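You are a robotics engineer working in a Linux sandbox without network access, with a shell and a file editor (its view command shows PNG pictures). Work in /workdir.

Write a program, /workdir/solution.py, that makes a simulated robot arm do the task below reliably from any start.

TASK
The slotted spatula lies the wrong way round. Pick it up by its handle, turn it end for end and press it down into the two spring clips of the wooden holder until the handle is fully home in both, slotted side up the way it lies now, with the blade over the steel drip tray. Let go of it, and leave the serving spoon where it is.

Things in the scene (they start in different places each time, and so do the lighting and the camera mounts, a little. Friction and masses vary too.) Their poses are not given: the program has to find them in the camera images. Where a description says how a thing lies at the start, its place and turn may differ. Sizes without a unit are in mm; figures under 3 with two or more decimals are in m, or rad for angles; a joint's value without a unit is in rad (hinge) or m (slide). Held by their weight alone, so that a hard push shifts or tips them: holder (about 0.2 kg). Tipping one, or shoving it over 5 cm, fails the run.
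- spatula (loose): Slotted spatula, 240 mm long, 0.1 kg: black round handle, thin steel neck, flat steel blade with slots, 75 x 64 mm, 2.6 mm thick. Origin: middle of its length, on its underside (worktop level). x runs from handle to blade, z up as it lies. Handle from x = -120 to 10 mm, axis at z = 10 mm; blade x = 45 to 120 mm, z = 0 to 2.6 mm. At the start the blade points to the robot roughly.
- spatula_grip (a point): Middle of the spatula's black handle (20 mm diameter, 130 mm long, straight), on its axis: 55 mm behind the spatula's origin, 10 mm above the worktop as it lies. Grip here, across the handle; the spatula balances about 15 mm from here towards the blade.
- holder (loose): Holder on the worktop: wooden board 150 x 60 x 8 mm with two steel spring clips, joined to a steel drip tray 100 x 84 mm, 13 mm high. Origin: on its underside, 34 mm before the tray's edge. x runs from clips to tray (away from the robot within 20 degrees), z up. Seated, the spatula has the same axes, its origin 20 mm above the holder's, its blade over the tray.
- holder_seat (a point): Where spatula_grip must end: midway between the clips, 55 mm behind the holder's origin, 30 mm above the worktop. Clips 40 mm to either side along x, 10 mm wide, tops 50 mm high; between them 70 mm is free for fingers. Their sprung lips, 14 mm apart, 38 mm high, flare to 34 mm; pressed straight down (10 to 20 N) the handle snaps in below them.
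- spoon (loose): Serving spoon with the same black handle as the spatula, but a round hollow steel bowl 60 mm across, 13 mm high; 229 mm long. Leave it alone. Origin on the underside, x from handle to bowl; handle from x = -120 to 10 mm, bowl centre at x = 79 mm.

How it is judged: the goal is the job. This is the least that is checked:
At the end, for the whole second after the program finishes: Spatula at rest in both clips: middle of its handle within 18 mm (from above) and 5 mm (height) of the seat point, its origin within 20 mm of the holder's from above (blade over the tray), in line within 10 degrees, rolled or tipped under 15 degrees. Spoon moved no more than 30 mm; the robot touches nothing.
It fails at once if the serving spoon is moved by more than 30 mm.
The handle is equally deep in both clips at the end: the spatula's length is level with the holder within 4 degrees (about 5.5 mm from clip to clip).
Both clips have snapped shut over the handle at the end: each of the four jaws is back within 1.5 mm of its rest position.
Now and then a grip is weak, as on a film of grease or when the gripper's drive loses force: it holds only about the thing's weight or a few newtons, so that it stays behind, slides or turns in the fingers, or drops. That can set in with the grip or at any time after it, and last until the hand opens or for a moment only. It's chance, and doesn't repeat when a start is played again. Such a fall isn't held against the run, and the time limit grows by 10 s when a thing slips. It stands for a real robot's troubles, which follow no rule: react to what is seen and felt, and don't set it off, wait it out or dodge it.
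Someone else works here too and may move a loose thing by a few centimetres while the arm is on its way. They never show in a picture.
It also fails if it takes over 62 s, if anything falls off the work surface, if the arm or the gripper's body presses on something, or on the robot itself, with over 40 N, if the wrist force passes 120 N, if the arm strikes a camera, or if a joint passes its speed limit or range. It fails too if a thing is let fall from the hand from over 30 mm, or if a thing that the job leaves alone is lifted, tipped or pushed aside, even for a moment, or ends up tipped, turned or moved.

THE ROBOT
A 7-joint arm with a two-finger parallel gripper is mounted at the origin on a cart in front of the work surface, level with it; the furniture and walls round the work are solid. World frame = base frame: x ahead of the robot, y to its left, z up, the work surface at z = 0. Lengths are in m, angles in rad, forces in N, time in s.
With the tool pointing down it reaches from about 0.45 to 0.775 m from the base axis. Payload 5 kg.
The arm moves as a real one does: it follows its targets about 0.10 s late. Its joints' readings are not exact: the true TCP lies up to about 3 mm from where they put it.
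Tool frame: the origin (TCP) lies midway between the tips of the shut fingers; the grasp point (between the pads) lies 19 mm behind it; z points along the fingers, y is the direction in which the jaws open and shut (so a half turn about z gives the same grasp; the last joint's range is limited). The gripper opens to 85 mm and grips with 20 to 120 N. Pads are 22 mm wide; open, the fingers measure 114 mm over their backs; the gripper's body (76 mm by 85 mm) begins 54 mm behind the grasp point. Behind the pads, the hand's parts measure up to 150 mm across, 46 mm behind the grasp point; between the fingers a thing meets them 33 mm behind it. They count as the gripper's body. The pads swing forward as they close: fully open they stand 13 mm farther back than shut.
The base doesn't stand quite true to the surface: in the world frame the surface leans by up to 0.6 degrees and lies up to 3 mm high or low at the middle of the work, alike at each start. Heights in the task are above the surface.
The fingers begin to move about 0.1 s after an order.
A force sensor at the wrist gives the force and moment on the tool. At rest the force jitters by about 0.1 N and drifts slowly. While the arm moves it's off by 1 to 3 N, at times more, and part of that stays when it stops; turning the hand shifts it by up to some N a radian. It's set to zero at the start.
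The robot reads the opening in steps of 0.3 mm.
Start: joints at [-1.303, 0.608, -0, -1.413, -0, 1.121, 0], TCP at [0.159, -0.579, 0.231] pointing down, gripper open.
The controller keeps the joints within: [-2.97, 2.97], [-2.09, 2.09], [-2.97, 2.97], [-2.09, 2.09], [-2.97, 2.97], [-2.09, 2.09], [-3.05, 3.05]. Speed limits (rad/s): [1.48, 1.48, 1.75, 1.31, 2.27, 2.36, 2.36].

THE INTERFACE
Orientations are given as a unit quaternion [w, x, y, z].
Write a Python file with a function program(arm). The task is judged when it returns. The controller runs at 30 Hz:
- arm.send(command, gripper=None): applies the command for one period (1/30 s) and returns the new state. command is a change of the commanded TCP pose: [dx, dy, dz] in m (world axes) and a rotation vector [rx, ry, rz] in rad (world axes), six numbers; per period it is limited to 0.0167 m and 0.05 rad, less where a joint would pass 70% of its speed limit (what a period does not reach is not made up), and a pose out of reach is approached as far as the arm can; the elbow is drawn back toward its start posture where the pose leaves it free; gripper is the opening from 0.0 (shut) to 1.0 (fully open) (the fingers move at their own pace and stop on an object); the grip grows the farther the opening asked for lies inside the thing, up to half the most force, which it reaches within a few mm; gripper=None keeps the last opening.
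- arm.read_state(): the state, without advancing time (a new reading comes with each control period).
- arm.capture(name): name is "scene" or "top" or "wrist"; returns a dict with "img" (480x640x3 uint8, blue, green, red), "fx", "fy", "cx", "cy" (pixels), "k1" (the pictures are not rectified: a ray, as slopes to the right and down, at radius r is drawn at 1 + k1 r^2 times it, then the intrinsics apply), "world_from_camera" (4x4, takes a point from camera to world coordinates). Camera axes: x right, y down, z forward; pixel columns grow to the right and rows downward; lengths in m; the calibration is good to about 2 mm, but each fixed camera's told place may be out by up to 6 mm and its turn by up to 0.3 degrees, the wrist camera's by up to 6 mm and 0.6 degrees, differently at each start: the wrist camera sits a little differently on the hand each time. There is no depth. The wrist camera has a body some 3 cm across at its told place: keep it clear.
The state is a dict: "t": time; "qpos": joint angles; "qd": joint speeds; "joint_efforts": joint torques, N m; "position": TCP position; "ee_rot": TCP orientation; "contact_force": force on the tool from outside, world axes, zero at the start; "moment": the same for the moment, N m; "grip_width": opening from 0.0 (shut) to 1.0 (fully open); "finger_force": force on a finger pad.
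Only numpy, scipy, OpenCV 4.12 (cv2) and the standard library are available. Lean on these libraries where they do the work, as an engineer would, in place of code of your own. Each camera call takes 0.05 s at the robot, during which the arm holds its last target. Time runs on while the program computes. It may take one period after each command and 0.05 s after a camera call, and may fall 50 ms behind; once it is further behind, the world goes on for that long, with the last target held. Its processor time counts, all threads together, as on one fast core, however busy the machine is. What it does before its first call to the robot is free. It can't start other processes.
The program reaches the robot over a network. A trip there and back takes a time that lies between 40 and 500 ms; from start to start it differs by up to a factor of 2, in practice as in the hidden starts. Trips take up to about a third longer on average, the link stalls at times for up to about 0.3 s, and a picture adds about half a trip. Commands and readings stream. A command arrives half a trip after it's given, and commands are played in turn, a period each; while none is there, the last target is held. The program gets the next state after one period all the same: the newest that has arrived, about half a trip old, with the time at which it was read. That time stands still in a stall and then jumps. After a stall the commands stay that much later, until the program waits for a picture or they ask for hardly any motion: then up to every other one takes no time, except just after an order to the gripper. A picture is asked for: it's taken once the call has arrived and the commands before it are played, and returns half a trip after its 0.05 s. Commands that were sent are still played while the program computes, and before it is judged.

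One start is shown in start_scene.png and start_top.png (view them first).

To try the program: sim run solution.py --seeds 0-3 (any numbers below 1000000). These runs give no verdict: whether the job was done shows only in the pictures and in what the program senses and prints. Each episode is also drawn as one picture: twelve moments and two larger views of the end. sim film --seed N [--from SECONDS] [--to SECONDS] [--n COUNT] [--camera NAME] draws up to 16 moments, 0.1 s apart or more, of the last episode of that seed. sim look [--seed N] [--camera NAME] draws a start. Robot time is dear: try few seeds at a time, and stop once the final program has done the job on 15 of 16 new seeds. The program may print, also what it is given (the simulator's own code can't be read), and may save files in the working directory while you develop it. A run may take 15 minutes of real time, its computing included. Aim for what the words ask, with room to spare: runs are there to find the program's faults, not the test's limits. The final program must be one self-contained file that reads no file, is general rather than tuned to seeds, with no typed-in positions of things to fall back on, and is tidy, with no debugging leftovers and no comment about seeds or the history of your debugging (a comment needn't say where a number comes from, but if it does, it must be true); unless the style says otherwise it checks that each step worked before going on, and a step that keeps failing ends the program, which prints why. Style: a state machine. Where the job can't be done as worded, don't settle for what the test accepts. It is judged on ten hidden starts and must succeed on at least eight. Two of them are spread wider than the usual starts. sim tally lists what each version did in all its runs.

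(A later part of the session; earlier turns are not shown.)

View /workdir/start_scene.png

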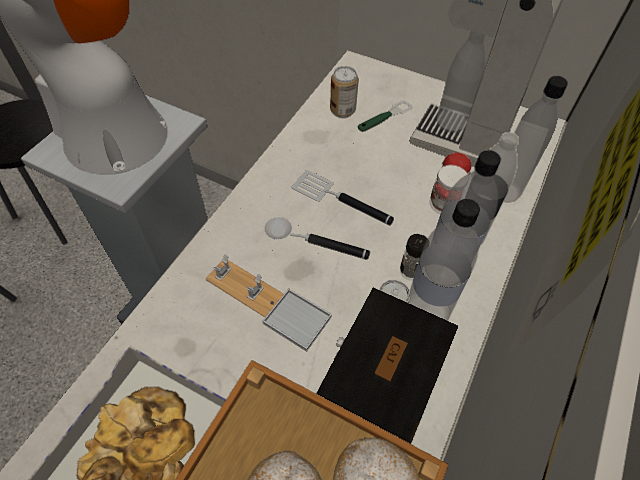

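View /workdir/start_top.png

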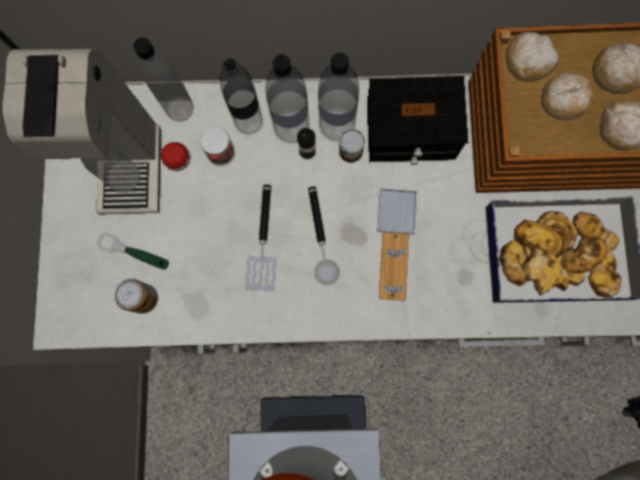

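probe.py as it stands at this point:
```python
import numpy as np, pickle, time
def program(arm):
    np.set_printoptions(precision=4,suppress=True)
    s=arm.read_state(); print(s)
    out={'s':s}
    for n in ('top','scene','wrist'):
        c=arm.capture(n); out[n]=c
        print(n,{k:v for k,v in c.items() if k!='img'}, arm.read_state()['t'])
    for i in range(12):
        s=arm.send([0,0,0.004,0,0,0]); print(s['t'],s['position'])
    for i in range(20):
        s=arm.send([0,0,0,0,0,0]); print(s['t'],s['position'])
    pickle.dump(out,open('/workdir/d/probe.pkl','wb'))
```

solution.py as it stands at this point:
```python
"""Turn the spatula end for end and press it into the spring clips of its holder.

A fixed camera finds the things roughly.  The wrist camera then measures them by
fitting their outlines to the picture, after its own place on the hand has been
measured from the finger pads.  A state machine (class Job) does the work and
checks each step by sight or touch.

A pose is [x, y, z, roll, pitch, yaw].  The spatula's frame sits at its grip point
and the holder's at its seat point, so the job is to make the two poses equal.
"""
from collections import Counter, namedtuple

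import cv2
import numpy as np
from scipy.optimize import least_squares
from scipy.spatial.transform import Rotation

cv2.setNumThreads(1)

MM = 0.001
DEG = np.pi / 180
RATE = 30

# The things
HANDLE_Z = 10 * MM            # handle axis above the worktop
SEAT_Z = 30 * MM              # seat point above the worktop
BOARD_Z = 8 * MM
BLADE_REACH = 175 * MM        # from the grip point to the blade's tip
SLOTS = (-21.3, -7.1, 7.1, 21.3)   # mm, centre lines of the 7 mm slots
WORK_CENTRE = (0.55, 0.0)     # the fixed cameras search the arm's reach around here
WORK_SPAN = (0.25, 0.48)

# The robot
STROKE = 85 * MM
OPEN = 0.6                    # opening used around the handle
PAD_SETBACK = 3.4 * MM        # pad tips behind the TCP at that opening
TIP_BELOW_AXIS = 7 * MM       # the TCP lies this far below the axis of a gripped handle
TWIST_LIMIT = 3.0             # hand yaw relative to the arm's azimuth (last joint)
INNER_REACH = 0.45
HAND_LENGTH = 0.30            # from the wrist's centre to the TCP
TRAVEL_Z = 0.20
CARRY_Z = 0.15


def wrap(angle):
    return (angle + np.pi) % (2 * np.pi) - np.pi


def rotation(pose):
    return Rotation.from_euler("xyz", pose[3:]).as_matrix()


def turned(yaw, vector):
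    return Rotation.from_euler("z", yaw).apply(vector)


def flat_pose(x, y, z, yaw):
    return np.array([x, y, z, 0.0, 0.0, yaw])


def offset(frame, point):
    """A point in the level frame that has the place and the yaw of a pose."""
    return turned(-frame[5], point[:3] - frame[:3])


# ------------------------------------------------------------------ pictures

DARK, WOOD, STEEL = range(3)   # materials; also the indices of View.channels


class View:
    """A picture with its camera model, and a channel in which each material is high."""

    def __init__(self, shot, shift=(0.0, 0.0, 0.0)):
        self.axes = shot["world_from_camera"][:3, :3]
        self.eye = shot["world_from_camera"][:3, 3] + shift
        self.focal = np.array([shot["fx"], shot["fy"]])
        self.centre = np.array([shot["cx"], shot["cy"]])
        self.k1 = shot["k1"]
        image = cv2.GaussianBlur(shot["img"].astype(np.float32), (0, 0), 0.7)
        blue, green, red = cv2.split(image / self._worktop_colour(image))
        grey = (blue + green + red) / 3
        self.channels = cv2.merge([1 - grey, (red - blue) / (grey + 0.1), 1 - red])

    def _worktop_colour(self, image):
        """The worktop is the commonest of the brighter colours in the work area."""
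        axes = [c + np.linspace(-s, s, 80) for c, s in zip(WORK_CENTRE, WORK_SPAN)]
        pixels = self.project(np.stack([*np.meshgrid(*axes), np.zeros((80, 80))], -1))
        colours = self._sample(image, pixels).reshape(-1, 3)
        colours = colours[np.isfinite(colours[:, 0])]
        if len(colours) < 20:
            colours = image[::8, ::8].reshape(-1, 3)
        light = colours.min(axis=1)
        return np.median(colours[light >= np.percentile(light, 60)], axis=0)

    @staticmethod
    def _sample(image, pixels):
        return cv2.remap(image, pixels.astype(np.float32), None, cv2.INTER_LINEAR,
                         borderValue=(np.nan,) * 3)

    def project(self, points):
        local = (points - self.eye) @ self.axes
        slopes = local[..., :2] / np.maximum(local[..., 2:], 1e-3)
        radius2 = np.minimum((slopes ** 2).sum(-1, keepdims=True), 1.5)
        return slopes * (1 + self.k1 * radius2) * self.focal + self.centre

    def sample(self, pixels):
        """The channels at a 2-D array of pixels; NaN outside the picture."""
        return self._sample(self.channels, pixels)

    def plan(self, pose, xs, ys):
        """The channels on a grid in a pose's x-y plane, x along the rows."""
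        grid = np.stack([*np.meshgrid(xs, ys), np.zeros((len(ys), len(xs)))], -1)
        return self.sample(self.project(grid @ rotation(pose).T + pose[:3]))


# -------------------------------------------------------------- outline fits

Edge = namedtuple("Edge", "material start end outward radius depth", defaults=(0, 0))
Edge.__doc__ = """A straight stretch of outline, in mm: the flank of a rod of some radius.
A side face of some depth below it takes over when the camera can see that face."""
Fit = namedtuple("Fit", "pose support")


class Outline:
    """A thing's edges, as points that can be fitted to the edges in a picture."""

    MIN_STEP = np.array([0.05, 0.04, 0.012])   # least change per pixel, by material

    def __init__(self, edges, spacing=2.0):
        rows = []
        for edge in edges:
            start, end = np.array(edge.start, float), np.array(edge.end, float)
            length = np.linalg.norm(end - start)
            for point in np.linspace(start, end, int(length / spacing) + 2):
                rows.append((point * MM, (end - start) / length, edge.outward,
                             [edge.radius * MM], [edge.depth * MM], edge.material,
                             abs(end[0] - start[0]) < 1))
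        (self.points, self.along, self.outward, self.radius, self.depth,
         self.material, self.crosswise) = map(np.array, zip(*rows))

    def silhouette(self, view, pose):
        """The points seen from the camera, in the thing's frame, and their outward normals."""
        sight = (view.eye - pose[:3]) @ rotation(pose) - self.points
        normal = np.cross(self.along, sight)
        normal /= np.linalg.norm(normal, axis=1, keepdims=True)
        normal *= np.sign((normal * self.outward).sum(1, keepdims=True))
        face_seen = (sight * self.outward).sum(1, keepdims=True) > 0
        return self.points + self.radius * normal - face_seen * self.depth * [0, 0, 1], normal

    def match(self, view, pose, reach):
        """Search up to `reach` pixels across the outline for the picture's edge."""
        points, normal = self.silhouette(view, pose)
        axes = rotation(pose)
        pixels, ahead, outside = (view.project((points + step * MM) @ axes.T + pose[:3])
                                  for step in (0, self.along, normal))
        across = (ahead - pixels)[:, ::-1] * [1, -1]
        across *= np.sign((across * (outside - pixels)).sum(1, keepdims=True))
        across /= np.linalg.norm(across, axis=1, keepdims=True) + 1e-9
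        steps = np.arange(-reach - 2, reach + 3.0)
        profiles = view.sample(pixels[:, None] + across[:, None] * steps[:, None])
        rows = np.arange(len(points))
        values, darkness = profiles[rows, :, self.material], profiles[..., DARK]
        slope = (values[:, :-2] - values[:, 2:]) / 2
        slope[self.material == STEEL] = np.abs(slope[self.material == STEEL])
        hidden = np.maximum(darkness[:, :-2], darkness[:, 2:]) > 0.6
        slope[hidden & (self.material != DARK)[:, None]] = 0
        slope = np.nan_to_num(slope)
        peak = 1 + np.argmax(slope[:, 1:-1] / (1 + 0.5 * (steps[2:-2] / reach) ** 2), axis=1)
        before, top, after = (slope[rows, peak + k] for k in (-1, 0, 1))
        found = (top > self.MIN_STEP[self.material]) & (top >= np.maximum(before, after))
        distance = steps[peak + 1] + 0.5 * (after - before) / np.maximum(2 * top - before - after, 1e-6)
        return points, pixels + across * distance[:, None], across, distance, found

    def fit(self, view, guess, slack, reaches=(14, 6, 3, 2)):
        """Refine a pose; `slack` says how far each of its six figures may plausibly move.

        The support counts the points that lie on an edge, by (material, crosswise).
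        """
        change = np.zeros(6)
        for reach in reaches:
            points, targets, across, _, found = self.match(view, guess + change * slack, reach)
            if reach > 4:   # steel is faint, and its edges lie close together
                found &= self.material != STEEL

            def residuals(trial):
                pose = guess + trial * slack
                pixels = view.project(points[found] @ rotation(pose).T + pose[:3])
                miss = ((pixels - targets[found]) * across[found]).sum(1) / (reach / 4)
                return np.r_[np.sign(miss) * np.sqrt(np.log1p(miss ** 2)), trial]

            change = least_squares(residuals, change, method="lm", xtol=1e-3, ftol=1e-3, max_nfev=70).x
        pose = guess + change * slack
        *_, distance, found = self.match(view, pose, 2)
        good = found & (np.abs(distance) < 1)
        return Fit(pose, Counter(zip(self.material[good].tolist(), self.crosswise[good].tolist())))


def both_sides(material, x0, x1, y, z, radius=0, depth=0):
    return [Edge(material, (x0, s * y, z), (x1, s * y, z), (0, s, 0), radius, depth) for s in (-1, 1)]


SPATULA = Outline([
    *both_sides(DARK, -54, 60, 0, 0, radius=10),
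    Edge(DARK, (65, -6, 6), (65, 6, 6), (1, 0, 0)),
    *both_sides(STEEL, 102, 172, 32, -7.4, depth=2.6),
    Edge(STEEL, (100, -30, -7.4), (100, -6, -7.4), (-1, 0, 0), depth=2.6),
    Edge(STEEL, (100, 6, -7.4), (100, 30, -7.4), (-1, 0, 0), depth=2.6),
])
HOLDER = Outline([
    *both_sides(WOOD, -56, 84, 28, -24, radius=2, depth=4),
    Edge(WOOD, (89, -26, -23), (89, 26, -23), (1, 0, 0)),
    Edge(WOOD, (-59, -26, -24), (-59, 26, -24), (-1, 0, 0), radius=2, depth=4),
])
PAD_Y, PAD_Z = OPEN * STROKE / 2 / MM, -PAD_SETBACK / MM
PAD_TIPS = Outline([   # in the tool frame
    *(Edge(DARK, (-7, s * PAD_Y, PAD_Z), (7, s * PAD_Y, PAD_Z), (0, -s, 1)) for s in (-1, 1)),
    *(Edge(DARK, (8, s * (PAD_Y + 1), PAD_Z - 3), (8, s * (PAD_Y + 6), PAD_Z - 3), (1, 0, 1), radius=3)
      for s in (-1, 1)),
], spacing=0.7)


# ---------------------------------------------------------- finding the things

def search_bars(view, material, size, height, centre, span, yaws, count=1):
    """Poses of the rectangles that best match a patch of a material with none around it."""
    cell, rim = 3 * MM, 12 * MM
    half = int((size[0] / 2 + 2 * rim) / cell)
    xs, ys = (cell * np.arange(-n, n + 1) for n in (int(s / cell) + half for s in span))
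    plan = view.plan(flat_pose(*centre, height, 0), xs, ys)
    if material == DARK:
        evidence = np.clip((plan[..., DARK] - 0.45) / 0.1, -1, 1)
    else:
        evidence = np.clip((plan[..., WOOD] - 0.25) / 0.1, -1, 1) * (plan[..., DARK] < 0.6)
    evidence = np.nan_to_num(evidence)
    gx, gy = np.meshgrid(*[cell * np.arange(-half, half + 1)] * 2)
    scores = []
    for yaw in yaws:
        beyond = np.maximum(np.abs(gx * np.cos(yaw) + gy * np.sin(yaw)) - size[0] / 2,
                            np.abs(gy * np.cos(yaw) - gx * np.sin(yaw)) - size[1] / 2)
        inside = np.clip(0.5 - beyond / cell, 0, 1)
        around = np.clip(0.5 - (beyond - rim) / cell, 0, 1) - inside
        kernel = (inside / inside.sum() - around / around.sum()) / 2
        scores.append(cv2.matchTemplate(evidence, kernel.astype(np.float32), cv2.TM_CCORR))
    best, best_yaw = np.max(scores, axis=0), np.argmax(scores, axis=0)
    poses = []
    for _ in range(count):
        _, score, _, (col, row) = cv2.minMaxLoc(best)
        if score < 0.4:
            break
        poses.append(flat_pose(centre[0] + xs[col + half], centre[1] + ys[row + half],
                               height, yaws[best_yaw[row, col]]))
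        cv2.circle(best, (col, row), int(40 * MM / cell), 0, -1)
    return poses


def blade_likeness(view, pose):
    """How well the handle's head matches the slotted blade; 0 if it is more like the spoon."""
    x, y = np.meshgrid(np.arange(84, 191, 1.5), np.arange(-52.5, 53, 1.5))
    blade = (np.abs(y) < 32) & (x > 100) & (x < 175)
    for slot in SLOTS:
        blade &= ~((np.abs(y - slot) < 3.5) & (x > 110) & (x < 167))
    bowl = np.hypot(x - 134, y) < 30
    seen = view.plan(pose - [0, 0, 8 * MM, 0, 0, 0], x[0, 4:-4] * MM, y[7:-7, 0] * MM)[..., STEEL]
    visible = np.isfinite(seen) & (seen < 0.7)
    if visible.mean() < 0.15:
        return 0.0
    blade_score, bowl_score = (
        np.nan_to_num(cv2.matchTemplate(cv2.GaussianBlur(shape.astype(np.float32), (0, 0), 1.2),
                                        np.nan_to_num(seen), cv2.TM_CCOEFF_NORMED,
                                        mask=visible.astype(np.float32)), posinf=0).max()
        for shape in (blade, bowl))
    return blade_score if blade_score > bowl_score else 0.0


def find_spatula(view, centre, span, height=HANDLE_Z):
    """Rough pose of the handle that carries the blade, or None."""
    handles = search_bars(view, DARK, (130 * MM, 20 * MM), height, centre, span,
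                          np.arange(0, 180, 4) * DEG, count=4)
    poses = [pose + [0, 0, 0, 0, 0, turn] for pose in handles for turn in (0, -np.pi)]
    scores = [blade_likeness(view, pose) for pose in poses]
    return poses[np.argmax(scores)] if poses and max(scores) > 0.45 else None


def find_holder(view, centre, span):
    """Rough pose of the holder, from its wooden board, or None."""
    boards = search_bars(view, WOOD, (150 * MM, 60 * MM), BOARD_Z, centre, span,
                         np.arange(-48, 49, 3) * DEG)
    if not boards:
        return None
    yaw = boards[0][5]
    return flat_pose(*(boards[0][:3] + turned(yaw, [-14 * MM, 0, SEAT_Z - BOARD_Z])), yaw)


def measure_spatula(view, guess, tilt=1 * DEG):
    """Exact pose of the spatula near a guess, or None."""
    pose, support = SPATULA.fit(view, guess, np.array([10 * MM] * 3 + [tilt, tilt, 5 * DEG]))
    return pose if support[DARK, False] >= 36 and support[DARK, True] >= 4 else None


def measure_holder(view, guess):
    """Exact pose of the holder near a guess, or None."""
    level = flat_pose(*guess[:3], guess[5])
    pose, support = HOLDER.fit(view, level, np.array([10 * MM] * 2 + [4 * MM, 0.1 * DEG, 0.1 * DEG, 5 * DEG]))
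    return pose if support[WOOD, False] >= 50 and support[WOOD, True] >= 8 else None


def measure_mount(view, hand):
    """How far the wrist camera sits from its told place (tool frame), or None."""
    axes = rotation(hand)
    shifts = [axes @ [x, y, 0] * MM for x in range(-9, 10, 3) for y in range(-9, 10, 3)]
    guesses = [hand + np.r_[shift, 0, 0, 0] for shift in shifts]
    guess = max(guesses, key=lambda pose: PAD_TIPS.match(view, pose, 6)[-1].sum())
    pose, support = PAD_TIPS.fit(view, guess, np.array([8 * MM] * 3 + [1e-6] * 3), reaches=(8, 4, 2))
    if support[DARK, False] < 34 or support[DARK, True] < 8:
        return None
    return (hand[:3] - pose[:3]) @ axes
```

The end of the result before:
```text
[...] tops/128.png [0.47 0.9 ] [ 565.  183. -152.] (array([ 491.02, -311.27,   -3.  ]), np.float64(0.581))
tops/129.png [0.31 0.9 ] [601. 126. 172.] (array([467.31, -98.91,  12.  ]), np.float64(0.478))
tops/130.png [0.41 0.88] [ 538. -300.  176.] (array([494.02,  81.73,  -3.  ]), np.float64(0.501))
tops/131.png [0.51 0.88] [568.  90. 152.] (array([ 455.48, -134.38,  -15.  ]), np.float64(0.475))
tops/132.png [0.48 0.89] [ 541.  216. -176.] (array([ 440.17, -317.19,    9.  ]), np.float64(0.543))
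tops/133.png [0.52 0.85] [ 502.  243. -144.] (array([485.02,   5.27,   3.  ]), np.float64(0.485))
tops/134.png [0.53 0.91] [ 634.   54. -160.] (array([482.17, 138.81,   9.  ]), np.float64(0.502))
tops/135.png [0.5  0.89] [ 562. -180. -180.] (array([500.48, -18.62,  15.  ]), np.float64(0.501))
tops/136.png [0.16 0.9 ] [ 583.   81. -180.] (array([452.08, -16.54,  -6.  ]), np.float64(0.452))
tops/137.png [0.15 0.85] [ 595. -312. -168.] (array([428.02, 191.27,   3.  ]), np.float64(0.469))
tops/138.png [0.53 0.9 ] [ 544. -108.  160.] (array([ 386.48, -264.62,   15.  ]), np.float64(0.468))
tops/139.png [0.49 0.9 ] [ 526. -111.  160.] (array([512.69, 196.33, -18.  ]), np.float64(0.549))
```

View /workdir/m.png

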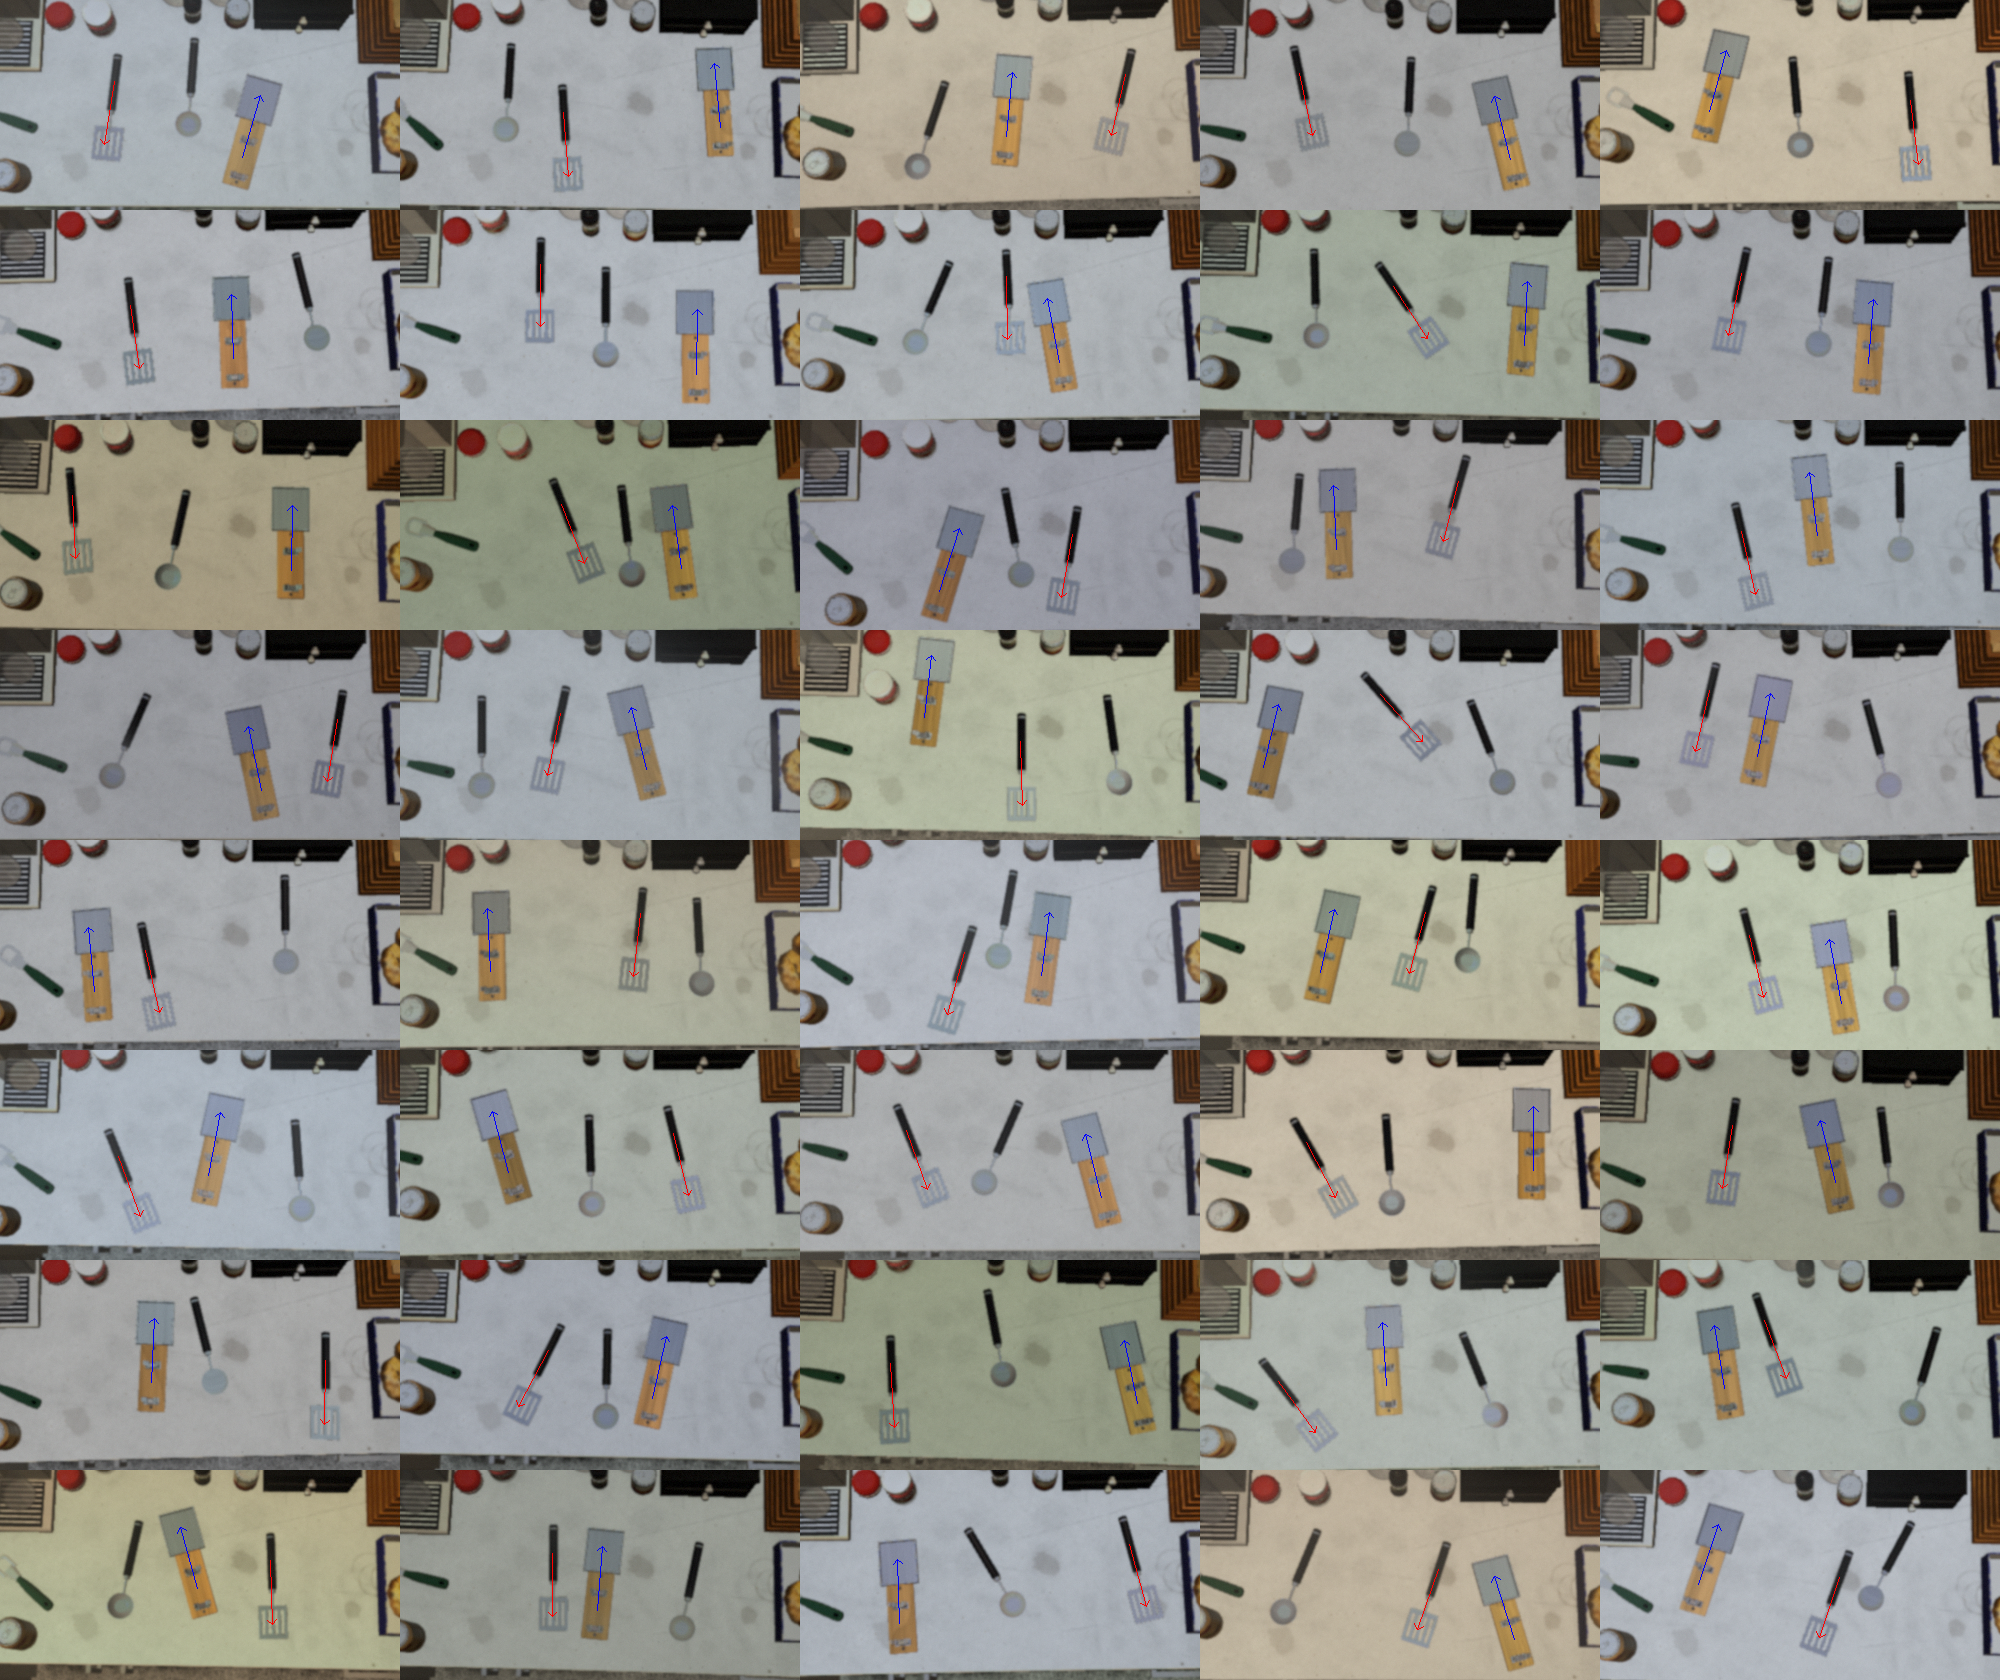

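```bash
cd /workdir; sed -i 's/max(scores) > 0.45/max(scores) > 0.7/' solution.py; cp solution.py vision_part.py; cat > job_part.py <<'E'


# ------------------------------------------------------------------- the arm

class Hand:
    """Moves the hand and reads its senses.  Its pose has roll pi: the tool points down."""

    # Highest speeds of radius, azimuth, height, tilt, twist and yaw
    SPEEDS = np.array([0.2, 0.75, 0.25, 0.4, 1.35, 1.35])

    def __init__(self, arm):
        self.arm = arm
        self.state = arm.read_state()
        self.aim = np.array([0, 0, 0, np.pi, 0, self.state["qpos"][0] - self.state["qpos"][6]])
        self.aim = self.pose

    @property
    def pose(self):
        angles = Rotation.from_quat(self.state["ee_rot"], scalar_first=True).as_euler("xyz")
        return np.r_[self.state["position"], self.aim[3:] + wrap(angles - self.aim[3:])]

    @property
    def opening(self):
        return self.state["grip_width"]

    def holds_handle(self):
        return 10 * MM < self.opening * STROKE < 26 * MM

    def step(self, pose, gripper=None):
        turn = Rotation.from_matrix(rotation(pose) @ rotation(self.aim).T).as_rotvec()
        self.state = self.arm.send(np.r_[pose[:3] - self.aim[:3], turn], gripper)
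        self.aim = pose

    def wait(self, seconds, until=lambda: False):
        for _ in range(round(seconds * RATE)):
            if until():
                return True
            self.step(self.aim)
        return False

    def move(self, *poses, pace=1.0, abort=lambda: False):
        """Pass through poses on arcs round the base, with the corners rounded off."""
        x, y, z, _, tilt, yaw = np.array([self.aim, *poses]).T
        azimuth = np.arctan2(y, x)
        knots = np.c_[np.hypot(x, y), azimuth, z, tilt, yaw - azimuth, yaw]
        legs = np.max(np.abs(np.diff(knots, axis=0)) / (self.SPEEDS * pace), axis=1) + 1e-3
        times = np.r_[0, np.cumsum(legs)]
        blend = 9
        ticks = np.arange(2 - blend, times[-1] * RATE + blend + 1) / RATE
        path = np.array([np.convolve(np.interp(ticks, times, column), np.ones(blend) / blend, "valid")
                         for column in knots.T]).T
        for radius, azimuth, z, tilt, _, yaw in path:
            self.step(np.array([radius * np.cos(azimuth), radius * np.sin(azimuth), z, np.pi, tilt, yaw]))
            if abort():
                return False
        return True

    def at_height(self, z):
        return np.r_[self.aim[:2], z, self.aim[3:]]

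    def open(self):
        self.step(self.aim, OPEN)
        return self.wait(3, until=lambda: abs(self.opening - OPEN) < 0.03)

    def close(self):
        """Close the fingers and wait until they have stopped."""
        self.step(self.aim, 0.0)
        self.wait(3, until=lambda: self.opening < 0.3)
        self.wait(0.25)

    def capture(self, camera):
        """Take a picture at rest.  If the arm fell short of its aim, go on from where it is."""
        self.wait(0.2)
        shot = self.arm.capture(camera)
        self.state = self.arm.read_state()
        miss = np.abs(self.pose - self.aim)
        if miss[:3].max() > 1.5 * MM or miss[3:].max() > 0.5 * DEG:
            self.aim = self.pose
        return shot

    def press(self, home_z):
        """Push straight down until something solid stops the hand near `home_z`.

        The arm is stiff and its readings come late, so the aim never leads the last
        reading by more than a short way, which bounds the force.
        """
        self.wait(2, until=lambda: abs(self.pose[2] - self.aim[2]) < 1 * MM)
        unloaded = self.state["contact_force"][2]
        for _ in range(10 * RATE):
            above = self.pose[2] - home_z
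            force = self.state["contact_force"][2] - unloaded
            if force > (HOME_FORCE if above < 3 * MM else JAM_FORCE):
                return above < 3 * MM
            if above < -3 * MM:
                break
            lead = np.clip(above - 1 * MM, 1 * MM, 3 * MM)
            z = max(self.aim[2] - 0.4 * MM, self.pose[2] - lead)
            self.step(self.at_height(min(z, self.aim[2])))
        return False


def hand_over(pose, z, tilt=0.0):
    """The hand at height z over a thing, its camera towards the thing's +x end."""
    azimuth = np.arctan2(pose[1], pose[0])
    twist = np.clip(wrap(pose[5] - azimuth), -TWIST_LIMIT, TWIST_LIMIT)
    return np.array([pose[0], pose[1], z, np.pi, tilt, azimuth + twist])


# ----------------------------------------------------------- the state machine

class GiveUp(Exception):
    """A step keeps failing."""


class Job:
    """Each state is a method that does one step, checks it and returns the next state.

    survey -> approach -> grasp -> lift -> carry -> align -> insert -> verify -> finish

    A spatula that was lost is sought again (survey), one that shifted in the fingers
    is laid down for a new grip (put_down), and one that lies on the clips without
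    being home is pressed in with the fingertips (push).
    """

    TRIES = 3

    def __init__(self, arm):
        self.hand = Hand(arm)
        self.start = self.hand.aim
        self.spatula = self.holder = None   # poses as last seen
        self.free_place = None              # the last pose of the spatula flat on the worktop
        self.mount = None                   # the wrist camera's offset from its told place
        self.tilt = 0.0                     # the hand's lean along the handle
        self.failures = Counter()

    def run(self):
        state = self.survey
        try:
            while state is not None:
                state = state()
        except GiveUp as reason:
            print(f"Giving up: {reason}.")
        self.hand.wait(0.2)

    def retry(self, reason, state):
        self.failures[reason] += 1
        if self.failures[reason] > self.TRIES:
            raise GiveUp(reason)
        print(f"{self.hand.state['t']:.1f} s: {reason}; going to {state.__name__}.")
        return state

    # Looking

    def look(self):
        """A wrist picture; the first that shows the open pads well measures the camera's mount."""
        shot = self.hand.capture("wrist")
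        if self.mount is None:
            self.mount = measure_mount(View(shot), self.hand.pose)
        return View(shot, 0.0 if self.mount is None else rotation(self.hand.pose) @ self.mount)

    def see_loose_spatula(self, view):
        """The spatula near where it was last seen, on the worktop or lying on something."""
        for height in (HANDLE_Z, SEAT_Z + 10 * MM):
            rough = find_spatula(view, self.spatula[:2], (NEARBY, NEARBY), height)
            pose = None if rough is None else measure_spatula(view, rough)
            if pose is not None:
                return pose
        return None

    def see_held_spatula(self, view):
        """The spatula in the fingers, where it may have slid or tipped."""
        hand = self.hand.pose
        guesses = [np.r_[hand[:2], hand[2] + TIP_BELOW_AXIS, 0, droop * DEG, hand[5]]
                   for droop in (0, 12, 24, 36, 48, -12)]
        poses = (measure_spatula(view, guess) for guess in guesses)
        return next((pose for pose in poses if pose is not None), None)

    def see_holder(self, view):
        rough = find_holder(view, self.holder[:2], (NEARBY, NEARBY))
        return None if rough is None else measure_holder(view, rough)

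    def check_grip(self, view):
        """None if the spatula sits well in the fingers; otherwise the state that mends it."""
        if not self.hand.holds_handle():
            return self.retry("the spatula slipped out of the fingers", self.survey)
        pose = self.see_held_spatula(view)
        if pose is None:
            self.spatula[4] = STEEPEST_DROOP
            return self.retry("the spatula is not to be seen in the fingers", self.put_down)
        self.spatula = pose
        along, _, height = offset(self.hand.pose, pose)
        if (abs(along) > 10 * MM or not 2 * MM < height < 14 * MM
                or abs(pose[3]) > 6 * DEG or abs(pose[4]) > 3 * DEG):
            return self.retry("the spatula shifted in the fingers", self.put_down)
        return None

    # States

    def survey(self):
        """Find both things with a fixed camera; move the arm out of sight if it hides them."""
        hand = self.hand
        hand.step(hand.aim, OPEN)
        if hand.aim[2] < TRAVEL_Z:
            hand.move(hand.at_height(TRAVEL_Z))
        spatula, holder = None, self.holder
        for camera in ("scene", "top"):
            view = View(hand.capture(camera))
            if spatula is None:
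                spatula = find_spatula(view, WORK_CENTRE, WORK_SPAN)
            if holder is None:
                holder = find_holder(view, WORK_CENTRE, WORK_SPAN)
            if spatula is not None and holder is not None:
                self.spatula, self.holder = spatula, holder
                # A leaning hand keeps the wrist within reach at a holder near the base.
                shortfall = INNER_REACH - np.hypot(*holder[:2])
                self.tilt = np.clip(shortfall / HAND_LENGTH, 0, 10 * DEG)
                return self.approach
        hand.move(self.start)
        return self.retry("the spatula or the holder is not to be seen", self.survey)

    def approach(self):
        """Go over the spatula and measure it with the wrist camera."""
        hand = self.hand
        hover = hand_over(self.spatula, HOVER_Z, self.tilt)
        if np.linalg.norm(hover[:2] - hand.aim[:2]) < NEARBY and abs(hover[5] - hand.aim[5]) < 1:
            hand.move(hand.at_height(HOVER_Z), hover)
        else:
            hand.move(hand.at_height(max(hand.aim[2], TRAVEL_Z)),
                      hand_over(self.spatula, TRAVEL_Z, self.tilt), hover)
        pose = self.see_loose_spatula(self.look())
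        if pose is None:
            return self.retry("the spatula is not under the hand", self.survey)
        self.spatula = pose
        return self.grasp

    def grasp(self):
        """Take a last look from just above the handle, then grip it."""
        hand = self.hand
        hand.move(hand_over(self.spatula, self.spatula[2] + 35 * MM, self.tilt), pace=0.7)
        pose = measure_spatula(self.look(), self.spatula)
        if self.mount is None:
            return self.retry("the finger pads are not to be seen", self.approach)
        if pose is None or np.linalg.norm(offset(self.spatula, pose)) > 10 * MM:
            return self.retry("the spatula has moved", self.approach)
        self.spatula = pose
        if self.free_place is None or abs(pose[2] - self.free_place[2]) < 5 * MM and abs(pose[4]) < 3 * DEG:
            self.free_place = pose.copy()
        grip = hand_over(pose, pose[2] - TIP_BELOW_AXIS + 8 * MM * np.sin(self.tilt), self.tilt)
        hand.move(grip + [0, 0, 25 * MM, 0, 0, 0], grip, pace=0.4)
        hand.close()
        if not hand.holds_handle() or hand.state["finger_force"] < FIRM_GRIP:
            hand.open()
            return self.retry("the fingers have no firm hold", self.grasp)
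        return self.lift

    def lift(self):
        """Raise the spatula a little and see that it came along, level."""
        hand = self.hand
        hand.move(hand.at_height(hand.aim[2] + 25 * MM), pace=0.5)
        return self.check_grip(self.look()) or self.carry

    def swing_to(self, goal):
        """Carry the spatula to a pose, turning it over the middle of the worktop."""
        hand = self.hand
        first, last = hand.at_height(CARRY_Z), goal
        twists = [pose[5] - np.arctan2(pose[1], pose[0]) for pose in (first, last)]
        path = [first, last]
        if abs(twists[1] - twists[0]) > np.pi / 3:
            side = np.sign(sum(twists))   # the side that the blade sweeps over
            y = side * np.clip(side * (first[1] + last[1]) / 2, -0.25, 0.05)
            x = np.clip((first[0] + last[0]) / 2, 0.48, 0.54)
            path[1:1] = [np.array([x, y, CARRY_Z, np.pi, self.tilt, np.arctan2(y, x) + twist])
                         for twist in np.interp([0.25, 0.75], [0, 1], twists)]
        return hand.move(*path, abort=lambda: not hand.holds_handle())

    def carry(self):
        """Turn the spatula end for end, bring it over the holder and measure both."""
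        if not self.swing_to(hand_over(self.holder, CARRY_Z, self.tilt)):
            return self.retry("the spatula slipped out of the fingers", self.survey)
        view = self.look()
        mend = self.check_grip(view)
        if mend:
            return mend
        pose = self.see_holder(view)
        if pose is None:
            pose = find_holder(View(self.hand.capture("scene")), WORK_CENTRE, WORK_SPAN)
            self.holder = self.holder if pose is None else pose
            return self.retry("the holder is not under the hand", self.carry)
        self.holder = pose
        return self.align

    def over_seat(self, hand, height):
        """The pose that puts the spatula, as seen from the pose `hand`, in line above its seat."""
        turn = wrap(self.holder[5] - self.spatula[5])
        place = self.holder[:3] + [0, 0, height] + turned(turn, hand[:3] - self.spatula[:3])
        return np.r_[place, np.pi, self.tilt, hand[5] + turn]

    def align(self):
        """Hold the handle just above the clips and look again, until the two are in line."""
        hand = self.hand
        for _ in range(self.TRIES):
            hand.move(self.over_seat(hand.pose, CLEAR_OF_CLIPS), pace=0.7)
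            view = self.look()
            mend = self.check_grip(view)
            if mend:
                return mend
            pose = self.see_holder(view)
            if pose is None:
                break
            self.holder = pose
            along, across, _ = offset(pose, self.spatula)
            if abs(along) < 6 * MM and abs(across) < 3 * MM and abs(wrap(self.spatula[5] - pose[5])) < 2 * DEG:
                return self.insert
        return self.retry("the handle does not come in line with the clips", self.carry)

    def insert(self):
        """Press the handle down through the lips of the clips and let go."""
        hand = self.hand
        seen_from = hand.pose
        hand.move(self.over_seat(seen_from, 28 * MM), self.over_seat(seen_from, ON_LIPS + 2 * MM), pace=0.3)
        self.felt_home = hand.press(self.over_seat(seen_from, 0)[2])
        if not hand.open():
            raise GiveUp("the fingers do not open")
        return self.verify

    def verify(self):
        """Draw back and see how the spatula lies in the holder."""
        hand = self.hand
        hand.move(hand.at_height(self.holder[2] + 35 * MM), pace=0.5)
        view = self.look()
        holder = self.see_holder(view)
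        if holder is None:
            return self.retry("the holder is not to be seen", self.verify)
        self.holder = holder
        guesses = [holder + [0, 0, height, 0, 0, 0] for height in (0, ON_LIPS)]
        pose = next((p for p in (measure_spatula(view, guess) for guess in guesses) if p is not None), None)
        if pose is None or abs(offset(holder, pose)[1]) > 6 * MM or abs(wrap(pose[5] - holder[5])) > 6 * DEG:
            return self.retry("the spatula is not in the clips", self.survey)
        self.spatula = pose
        along, _, height = offset(holder, pose)
        if not self.felt_home or height > 2.5 * MM or abs(pose[4]) > 2 * DEG:
            return self.retry("the handle is not fully home", self.push)
        if abs(along) > 15 * MM or abs(pose[3]) > 12 * DEG:
            raise GiveUp("the spatula is clipped in askew")
        return self.finish

    def push(self):
        """Press on the handle between the clips with shut fingers, which needs no grip."""
        hand = self.hand
        above_axis = HANDLE_Z + 8 * MM * np.sin(self.tilt)
        hand.move(hand_over(self.holder, hand.aim[2], self.tilt))
        hand.close()
        hand.move(hand.at_height(self.spatula[2] + above_axis + 5 * MM), pace=0.3)
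        self.felt_home = hand.press(self.holder[2] + above_axis)
        hand.move(hand.at_height(hand.aim[2] + 15 * MM), pace=0.5)
        hand.step(hand.aim, OPEN)
        return self.verify

    def put_down(self):
        """Lay the spatula back on the worktop, rocking it down over its blade if it droops."""
        hand = self.hand
        place = hand_over(self.free_place, self.free_place[2] - TIP_BELOW_AXIS + 5 * MM, self.tilt)
        if np.linalg.norm(place[:2] - hand.aim[:2]) > 10 * MM or abs(place[5] - hand.aim[5]) > 0.2:
            if not self.swing_to(np.r_[place[:2], CARRY_Z, place[3:]]):
                return self.retry("the spatula slipped out of the fingers", self.survey)
        arc = [place + np.r_[turned(place[5], [1 - np.cos(a), 0, np.sin(a)]) * BLADE_REACH, 0, 0, 0]
               for a in np.linspace(max(self.spatula[4], 0), 0, 5)]
        hand.move(*(pose for pose in arc if pose[2] <= hand.aim[2]), pace=0.4)
        if not hand.open():
            raise GiveUp("the fingers do not open")
        self.spatula = self.free_place.copy()
        return self.approach

    def finish(self):
        self.hand.move(self.hand.at_height(HOVER_Z))
        print("The spatula is home in both clips.")


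def program(arm):
    Job(arm).run()
E
python3 - <<'E'
s=open('vision_part.py').read()
s=s.replace('''TRAVEL_Z = 0.20
CARRY_Z = 0.15
''','''
# The job
TRAVEL_Z, CARRY_Z, HOVER_Z = 0.20, 0.16, 0.12
HOME_FORCE = 20.0             # N, more than it takes to pass the lips
JAM_FORCE = 45.0              # N
FIRM_GRIP = 25.0              # N on a pad
''').replace('''WORK_CENTRE = (0.55''','''ON_LIPS = 17 * MM             # above the seat: the handle rests on the flared lips
CLEAR_OF_CLIPS = 37 * MM      # above the seat: the handle passes over the clips
STEEPEST_DROOP = 50 * DEG     # beyond this the handle's end meets the hand
NEARBY = 80 * MM              # the wrist camera searches this far round a thing's last place
WORK_CENTRE = (0.55''').replace('def measure_spatula(view, guess, tilt=1 * DEG):','def measure_spatula(view, guess):').replace('[tilt, tilt, 5 * DEG]','[5 * DEG] * 3')
open('solution.py','w').write(s+open('job_part.py').read())
E
rm vision_part.py job_part.py
cat > harness.txt <<'E'

# ---- development harness
import pickle, os, time
np.set_printoptions(precision=1,suppress=True,linewidth=200)
U=np.array([1e3]*3+[1/DEG]*3)
class Rec:
    def __init__(s,arm): s.arm=arm; s.log=[]; s.shots=[]; s.tag=''; s.hook=None
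    def read_state(s): return s.arm.read_state()
    def send(s,c,g=None):
        if s.hook: c,g=s.hook(c,g)
        st=s.arm.send(c,g); s.log.append((s.tag,np.array(c),st)); return st
    def capture(s,n):
        c=s.arm.capture(n); s.shots.append((s.tag,n,c,s.arm.read_state())); return c
def traced(job,rec):
    for n in 'survey approach grasp lift carry align insert verify push put_down finish'.split():
        def mk(n,f):
            def w():
                rec.tag=n; r=f(); h=job.hand
                msg=f"{h.state['t']:5.1f} {n:8s} w={h.opening*85:.1f} ff={h.state['finger_force']:.0f}"
                if job.spatula is not None:
                    if n in('survey','approach','grasp'): msg+=f" sp={job.spatula*U} q7={h.state['qpos'][6]:.2f}"
                    if n=='survey': msg+=f" ho={job.holder*U} tilt={job.tilt/DEG:.1f}"
                    if n=='approach' and job.mount is not None: msg+=f" mount={job.mount*1e3}"
                    if n in('lift','carry','align'): msg+=f" inhand={offset(h.pose,job.spatula)*1e3} {wrap(job.spatula[3:]-[0,0,h.pose[5]])/DEG}"
                    if n in('carry','align','verify'): msg+=f" ho={(job.holder*U)[[0,1,2,5]]}"
                    if n in('align','verify'): msg+=f" rel={offset(job.holder,job.spatula)*1e3} {wrap(job.spatula[3:]-job.holder[3:])/DEG}"
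                print(msg); return r
            w.__name__=n; return w
        setattr(job,n,mk(n,getattr(job,n)))
    p=job.hand.press
    def press(z):
        k=len(rec.log); r=p(z); L=[s for _,_,s in rec.log[k:]]; f0=L[0]['contact_force'][2]
        print('   press',r,'end above',round((job.hand.pose[2]-z)*1e3,1),' '.join(f"{(s['position'][2]-z)*1e3:.1f}:{s['contact_force'][2]-f0:.0f}" for s in L[::-1][::max(1,len(L)//22)][::-1])); return r
    job.hand.press=press
def program(arm):
    rec=Rec(arm); job=Job(rec); traced(job,rec); extra(job,rec)
    try: job.run()
    finally:
        k=len(os.listdir('/workdir/d')); pickle.dump((rec.shots,rec.log),open(f'/workdir/d/run{k}.pkl','wb')); print('saved',k)
def extra(job,rec): pass
E
cat > x_touch.txt <<'E'
def extra(job,rec):
    h=job.hand; close=h.close
    def c():
        if rec.tag=='grasp':
            z=h.aim[2]; h.wait(.8); f0=h.state['contact_force'][2]
            while h.state['contact_force'][2]-f0<2 and h.aim[2]>z-.012:
                h.step(h.at_height(max(h.aim[2]-.0001,h.pose[2]-.0008)))
            print('   touch: below grip height',(z-h.pose[2])*1e3,'tcp',h.pose[2]*1e3,'vision table',job.spatula[2]*1e3-10)
            h.move(h.at_height(z))
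        close()
    h.close=c
E
cat solution.py harness.txt x_touch.txt > dev.py; sim run dev.py --seeds 1-3
```

```text
seed 1: ran (24.57 s, 0.97 s of it while the program computed)
  peaks (forces smoothed over 0.04 s; joint_speed as a share of its limit): {'wrist_N': 45.07, 'joint_speed': 0.55}
  printed:
      0.5 survey   w=51.0 ff=0 sp=[ 532. -324.   10.    0.    0. -180.] q7=0.00 ho=[ 419.5 -132.6   30.     0.     0.    15. ] tilt=1.9
      4.0 approach w=51.0 ff=0 sp=[ 530.2 -325.     7.     0.7    0.9 -179.5] q7=2.47 mount=[2.9 3.4 2.5]
       touch: below grip height 2.704878949516096 tcp -3.57200716481176 vision table -4.1352608234291015
      9.6 grasp    w=17.9 ff=60 sp=[ 529.6 -324.9    5.9    0.4    0.4 -179.5] q7=2.54
     10.7 lift     w=17.6 ff=59 inhand=[0.6 0.6 5.8] [-0.6  0.1 -0.1]
     14.7 carry    w=17.6 ff=59 inhand=[0.5 0.6 6.1] [-0.1  0.3 -0. ] ho=[ 414.4 -128.3   28.8   15.9]
     16.4 align    w=17.6 ff=59 inhand=[0.5 0.7 5.9] [-0.4  0.3 -0. ] ho=[ 414.5 -128.5   26.6   15.9] rel=[-0.1  0.3 39.1] [-0.4  0.3  0. ]
       press True end above -1.2 25.2:0 20.2:-0 19.0:0 19.0:0 18.1:1 16.6:0 15.7:3 14.4:9 13.3:11 12.2:11 10.9:10 9.9:8 8.7:7 7.5:5 6.3:3 5.1:0 3.9:-1 2.6:-1 1.4:-1 1.0:-1 0.8:-0 0.1:-0 -0.1:-0 -0.6:-0 -1.0:8 -1.2:22
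     21.0 insert   w=49.4 ff=0
     22.2 verify   w=51.0 ff=0 ho=[ 414.5 -128.6   26.5   16. ] rel=[-0.1  0.  -0.6] [ 0.4 -0.4 -0.1]
    The spatula is home in both clips.
     22.9 finish   w=51.0 ff=0
    saved 2
seed 2: ran (33.47 s, 1.93 s of it while the program computed)
  peaks (forces smoothed over 0.04 s; joint_speed as a share of its limit): {'wrist_N': 37.02, 'joint_speed': 0.56}; upsets: ['spatula was moved 19 mm at 4.5 s']
  printed:
      0.6 survey   w=51.0 ff=0 sp=[619. -60.  10.   0.   0. 160.] q7=0.00 ho=[455.5 228.6  30.    0.    0.  -15. ] tilt=0.0
    5.2 s: the spatula is not under the hand; going to survey.
      5.2 approach w=51.0 ff=0 sp=[619. -60.  10.   0.   0. 160.] q7=-2.65 mount=[ 4.8 -1.4  0.3]
      7.0 survey   w=51.0 ff=0 sp=[637. -69.  10.   0.   0. 164.] q7=-2.73 ho=[455.5 228.6  30.    0.    0.  -15. ] tilt=0.0
      8.7 approach w=51.0 ff=0 sp=[641.4 -73.9   7.7   2.2   0.5 162.1] q7=-2.83 mount=[ 4.8 -1.4  0.3]
       touch: below grip height 3.0988086130927464 tcp -2.3607012557904166 vision table -2.2618926426976698
     14.7 grasp    w=17.6 ff=59 sp=[640.8 -74.5   7.7   0.    0.2 162. ] q7=-2.87
     15.9 lift     w=17.6 ff=59 inhand=[0.3 0.5 5.8] [-1.3 -0.4 -0.2]
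     20.1 carry    w=17.6 ff=59 inhand=[0.2 0.5 6. ] [-1.3 -0.1 -0.2] ho=[459.7 224.3  29.8 -14. ]
    21.8 s: the handle does not come in line with the clips; going to carry.
     21.8 align    w=17.6 ff=59 inhand=[0.1 0.5 5.9] [-2.  -0.2 -0.3] ho=[459.7 224.3  29.8 -14. ] rel=[-0.  -0.  36.9] [-2.  -0.2 -0. ]
     23.2 carry    w=17.6 ff=59 inhand=[0.2 0.5 5.9] [-1.6 -0.2 -0.3] ho=[459.5 224.6  29.7 -14. ]
     24.9 align    w=17.6 ff=59 inhand=[0.2 0.4 6.3] [-0.8  0.  -0.2] ho=[460.7 224.6  26.7 -14. ] rel=[-1.2 -0.4 40.3] [-0.7  0.1  0.1]
       press True end above -0.3 25.2:0 20.2:-0 19.0:-0 19.0:0 18.6:0 17.2:-0 16.1:4 15.5:8 14.1:10 13.3:11 12.5:10 11.2:9 10.4:8 9.5:7 8.3:4 7.4:3 6.2:1 5.1:-1 4.2:-3 3.0:-2 1.9:-1 1.1:-2 0.9:-2 0.6:-1 0.0:-1 -0.1:3 -0.3:20
     29.8 insert   w=50.5 ff=0
     31.1 verify   w=51.0 ff=0 ho=[459.5 224.7  26.9 -13.9] rel=[ 1.3 -0.1  0.4] [0.3 0.2 0.1]
    The spatula is home in both clips.
     31.7 finish   w=51.0 ff=0
    saved 3
seed 3: ran (41.33 s, 4.89 s of it while the program computed)
  peaks (forces smoothed over 0.04 s; joint_speed as a share of its limit): {'wrist_N': 2.22, 'joint_speed': 0.42}; upsets: ['spatula was moved 25 mm at 3.4 s']
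  printed:
      0.6 survey   w=51.0 ff=0 sp=[ 619. -240.   10.    0.    0.  152.] q7=0.00 ho=[488.  -72.7  30.    0.    0.    3. ] tilt=0.0
    5.2 s: the spatula is not under the hand; going to survey.
      5.2 approach w=51.0 ff=0 sp=[ 619. -240.   10.    0.    0.  152.] q7=-2.79 mount=[ 0.1 -0.7  4. ]
    11.6 s: the spatula or the holder is not to be seen; going to survey.
     11.6 survey   w=51.0 ff=0 sp=[ 619. -240.   10.    0.    0.  152.] q7=-0.36 ho=[488.  -72.7  30.    0.    0.    3. ] tilt=0.0
     12.3 survey   w=51.0 ff=0 sp=[ 607. -219.   10.    0.    0.  152.] q7=-0.18 ho=[488.  -72.7  30.    0.    0.    3. ] tilt=0.0
    16.8 s: the spatula is not under the hand; going to survey.
     16.8 approach w=51.0 ff=0 sp=[ 607. -219.   10.    0.    0.  152.] q7=-2.81 mount=[ 0.1 -0.7  4. ]
    23.0 s: the spatula or the holder is not to be seen; going to survey.
     23.0 survey   w=51.0 ff=0 sp=[ 607. -219.   10.    0.    0.  152.] q7=-0.38 ho=[488.  -72.7  30.    0.    0.    3. ] tilt=0.0
     23.6 survey   w=51.0 ff=0 sp=[ 607. -219.   10.    0.    0.  152.] q7=-0.18 ho=[488.  -72.7  30.    0.    0.    3. ] tilt=0.0
    28.0 s: the spatula is not under the hand; going to survey.
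     28.0 approach w=51.0 ff=0 sp=[ 607. -219.   10.    0.    0.  152.] q7=-2.81 mount=[ 0.1 -0.7  4. ]
    34.2 s: the spatula or the holder is not to be seen; going to survey.
     34.2 survey   w=51.0 ff=0 sp=[ 607. -219.   10.    0.    0.  152.] q7=-0.38 ho=[488.  -72.7  30.    0.    0.    3. ] tilt=0.0
     34.8 survey   w=51.0 ff=0 sp=[ 607. -219.   10.    0.    0.  152.] q7=-0.18 ho=[488.  -72.7  30.    0.    0.    3. ] tilt=0.0
    Giving up: the spatula is not under the hand.
    saved 4
seed 1 drawn, picture: /workdir/pics/film_5_1.png
seed 2 drawn, picture: /workdir/pics/film_5_2.png
seed 3 drawn, picture: /workdir/pics/film_5_3.png
3 run
```

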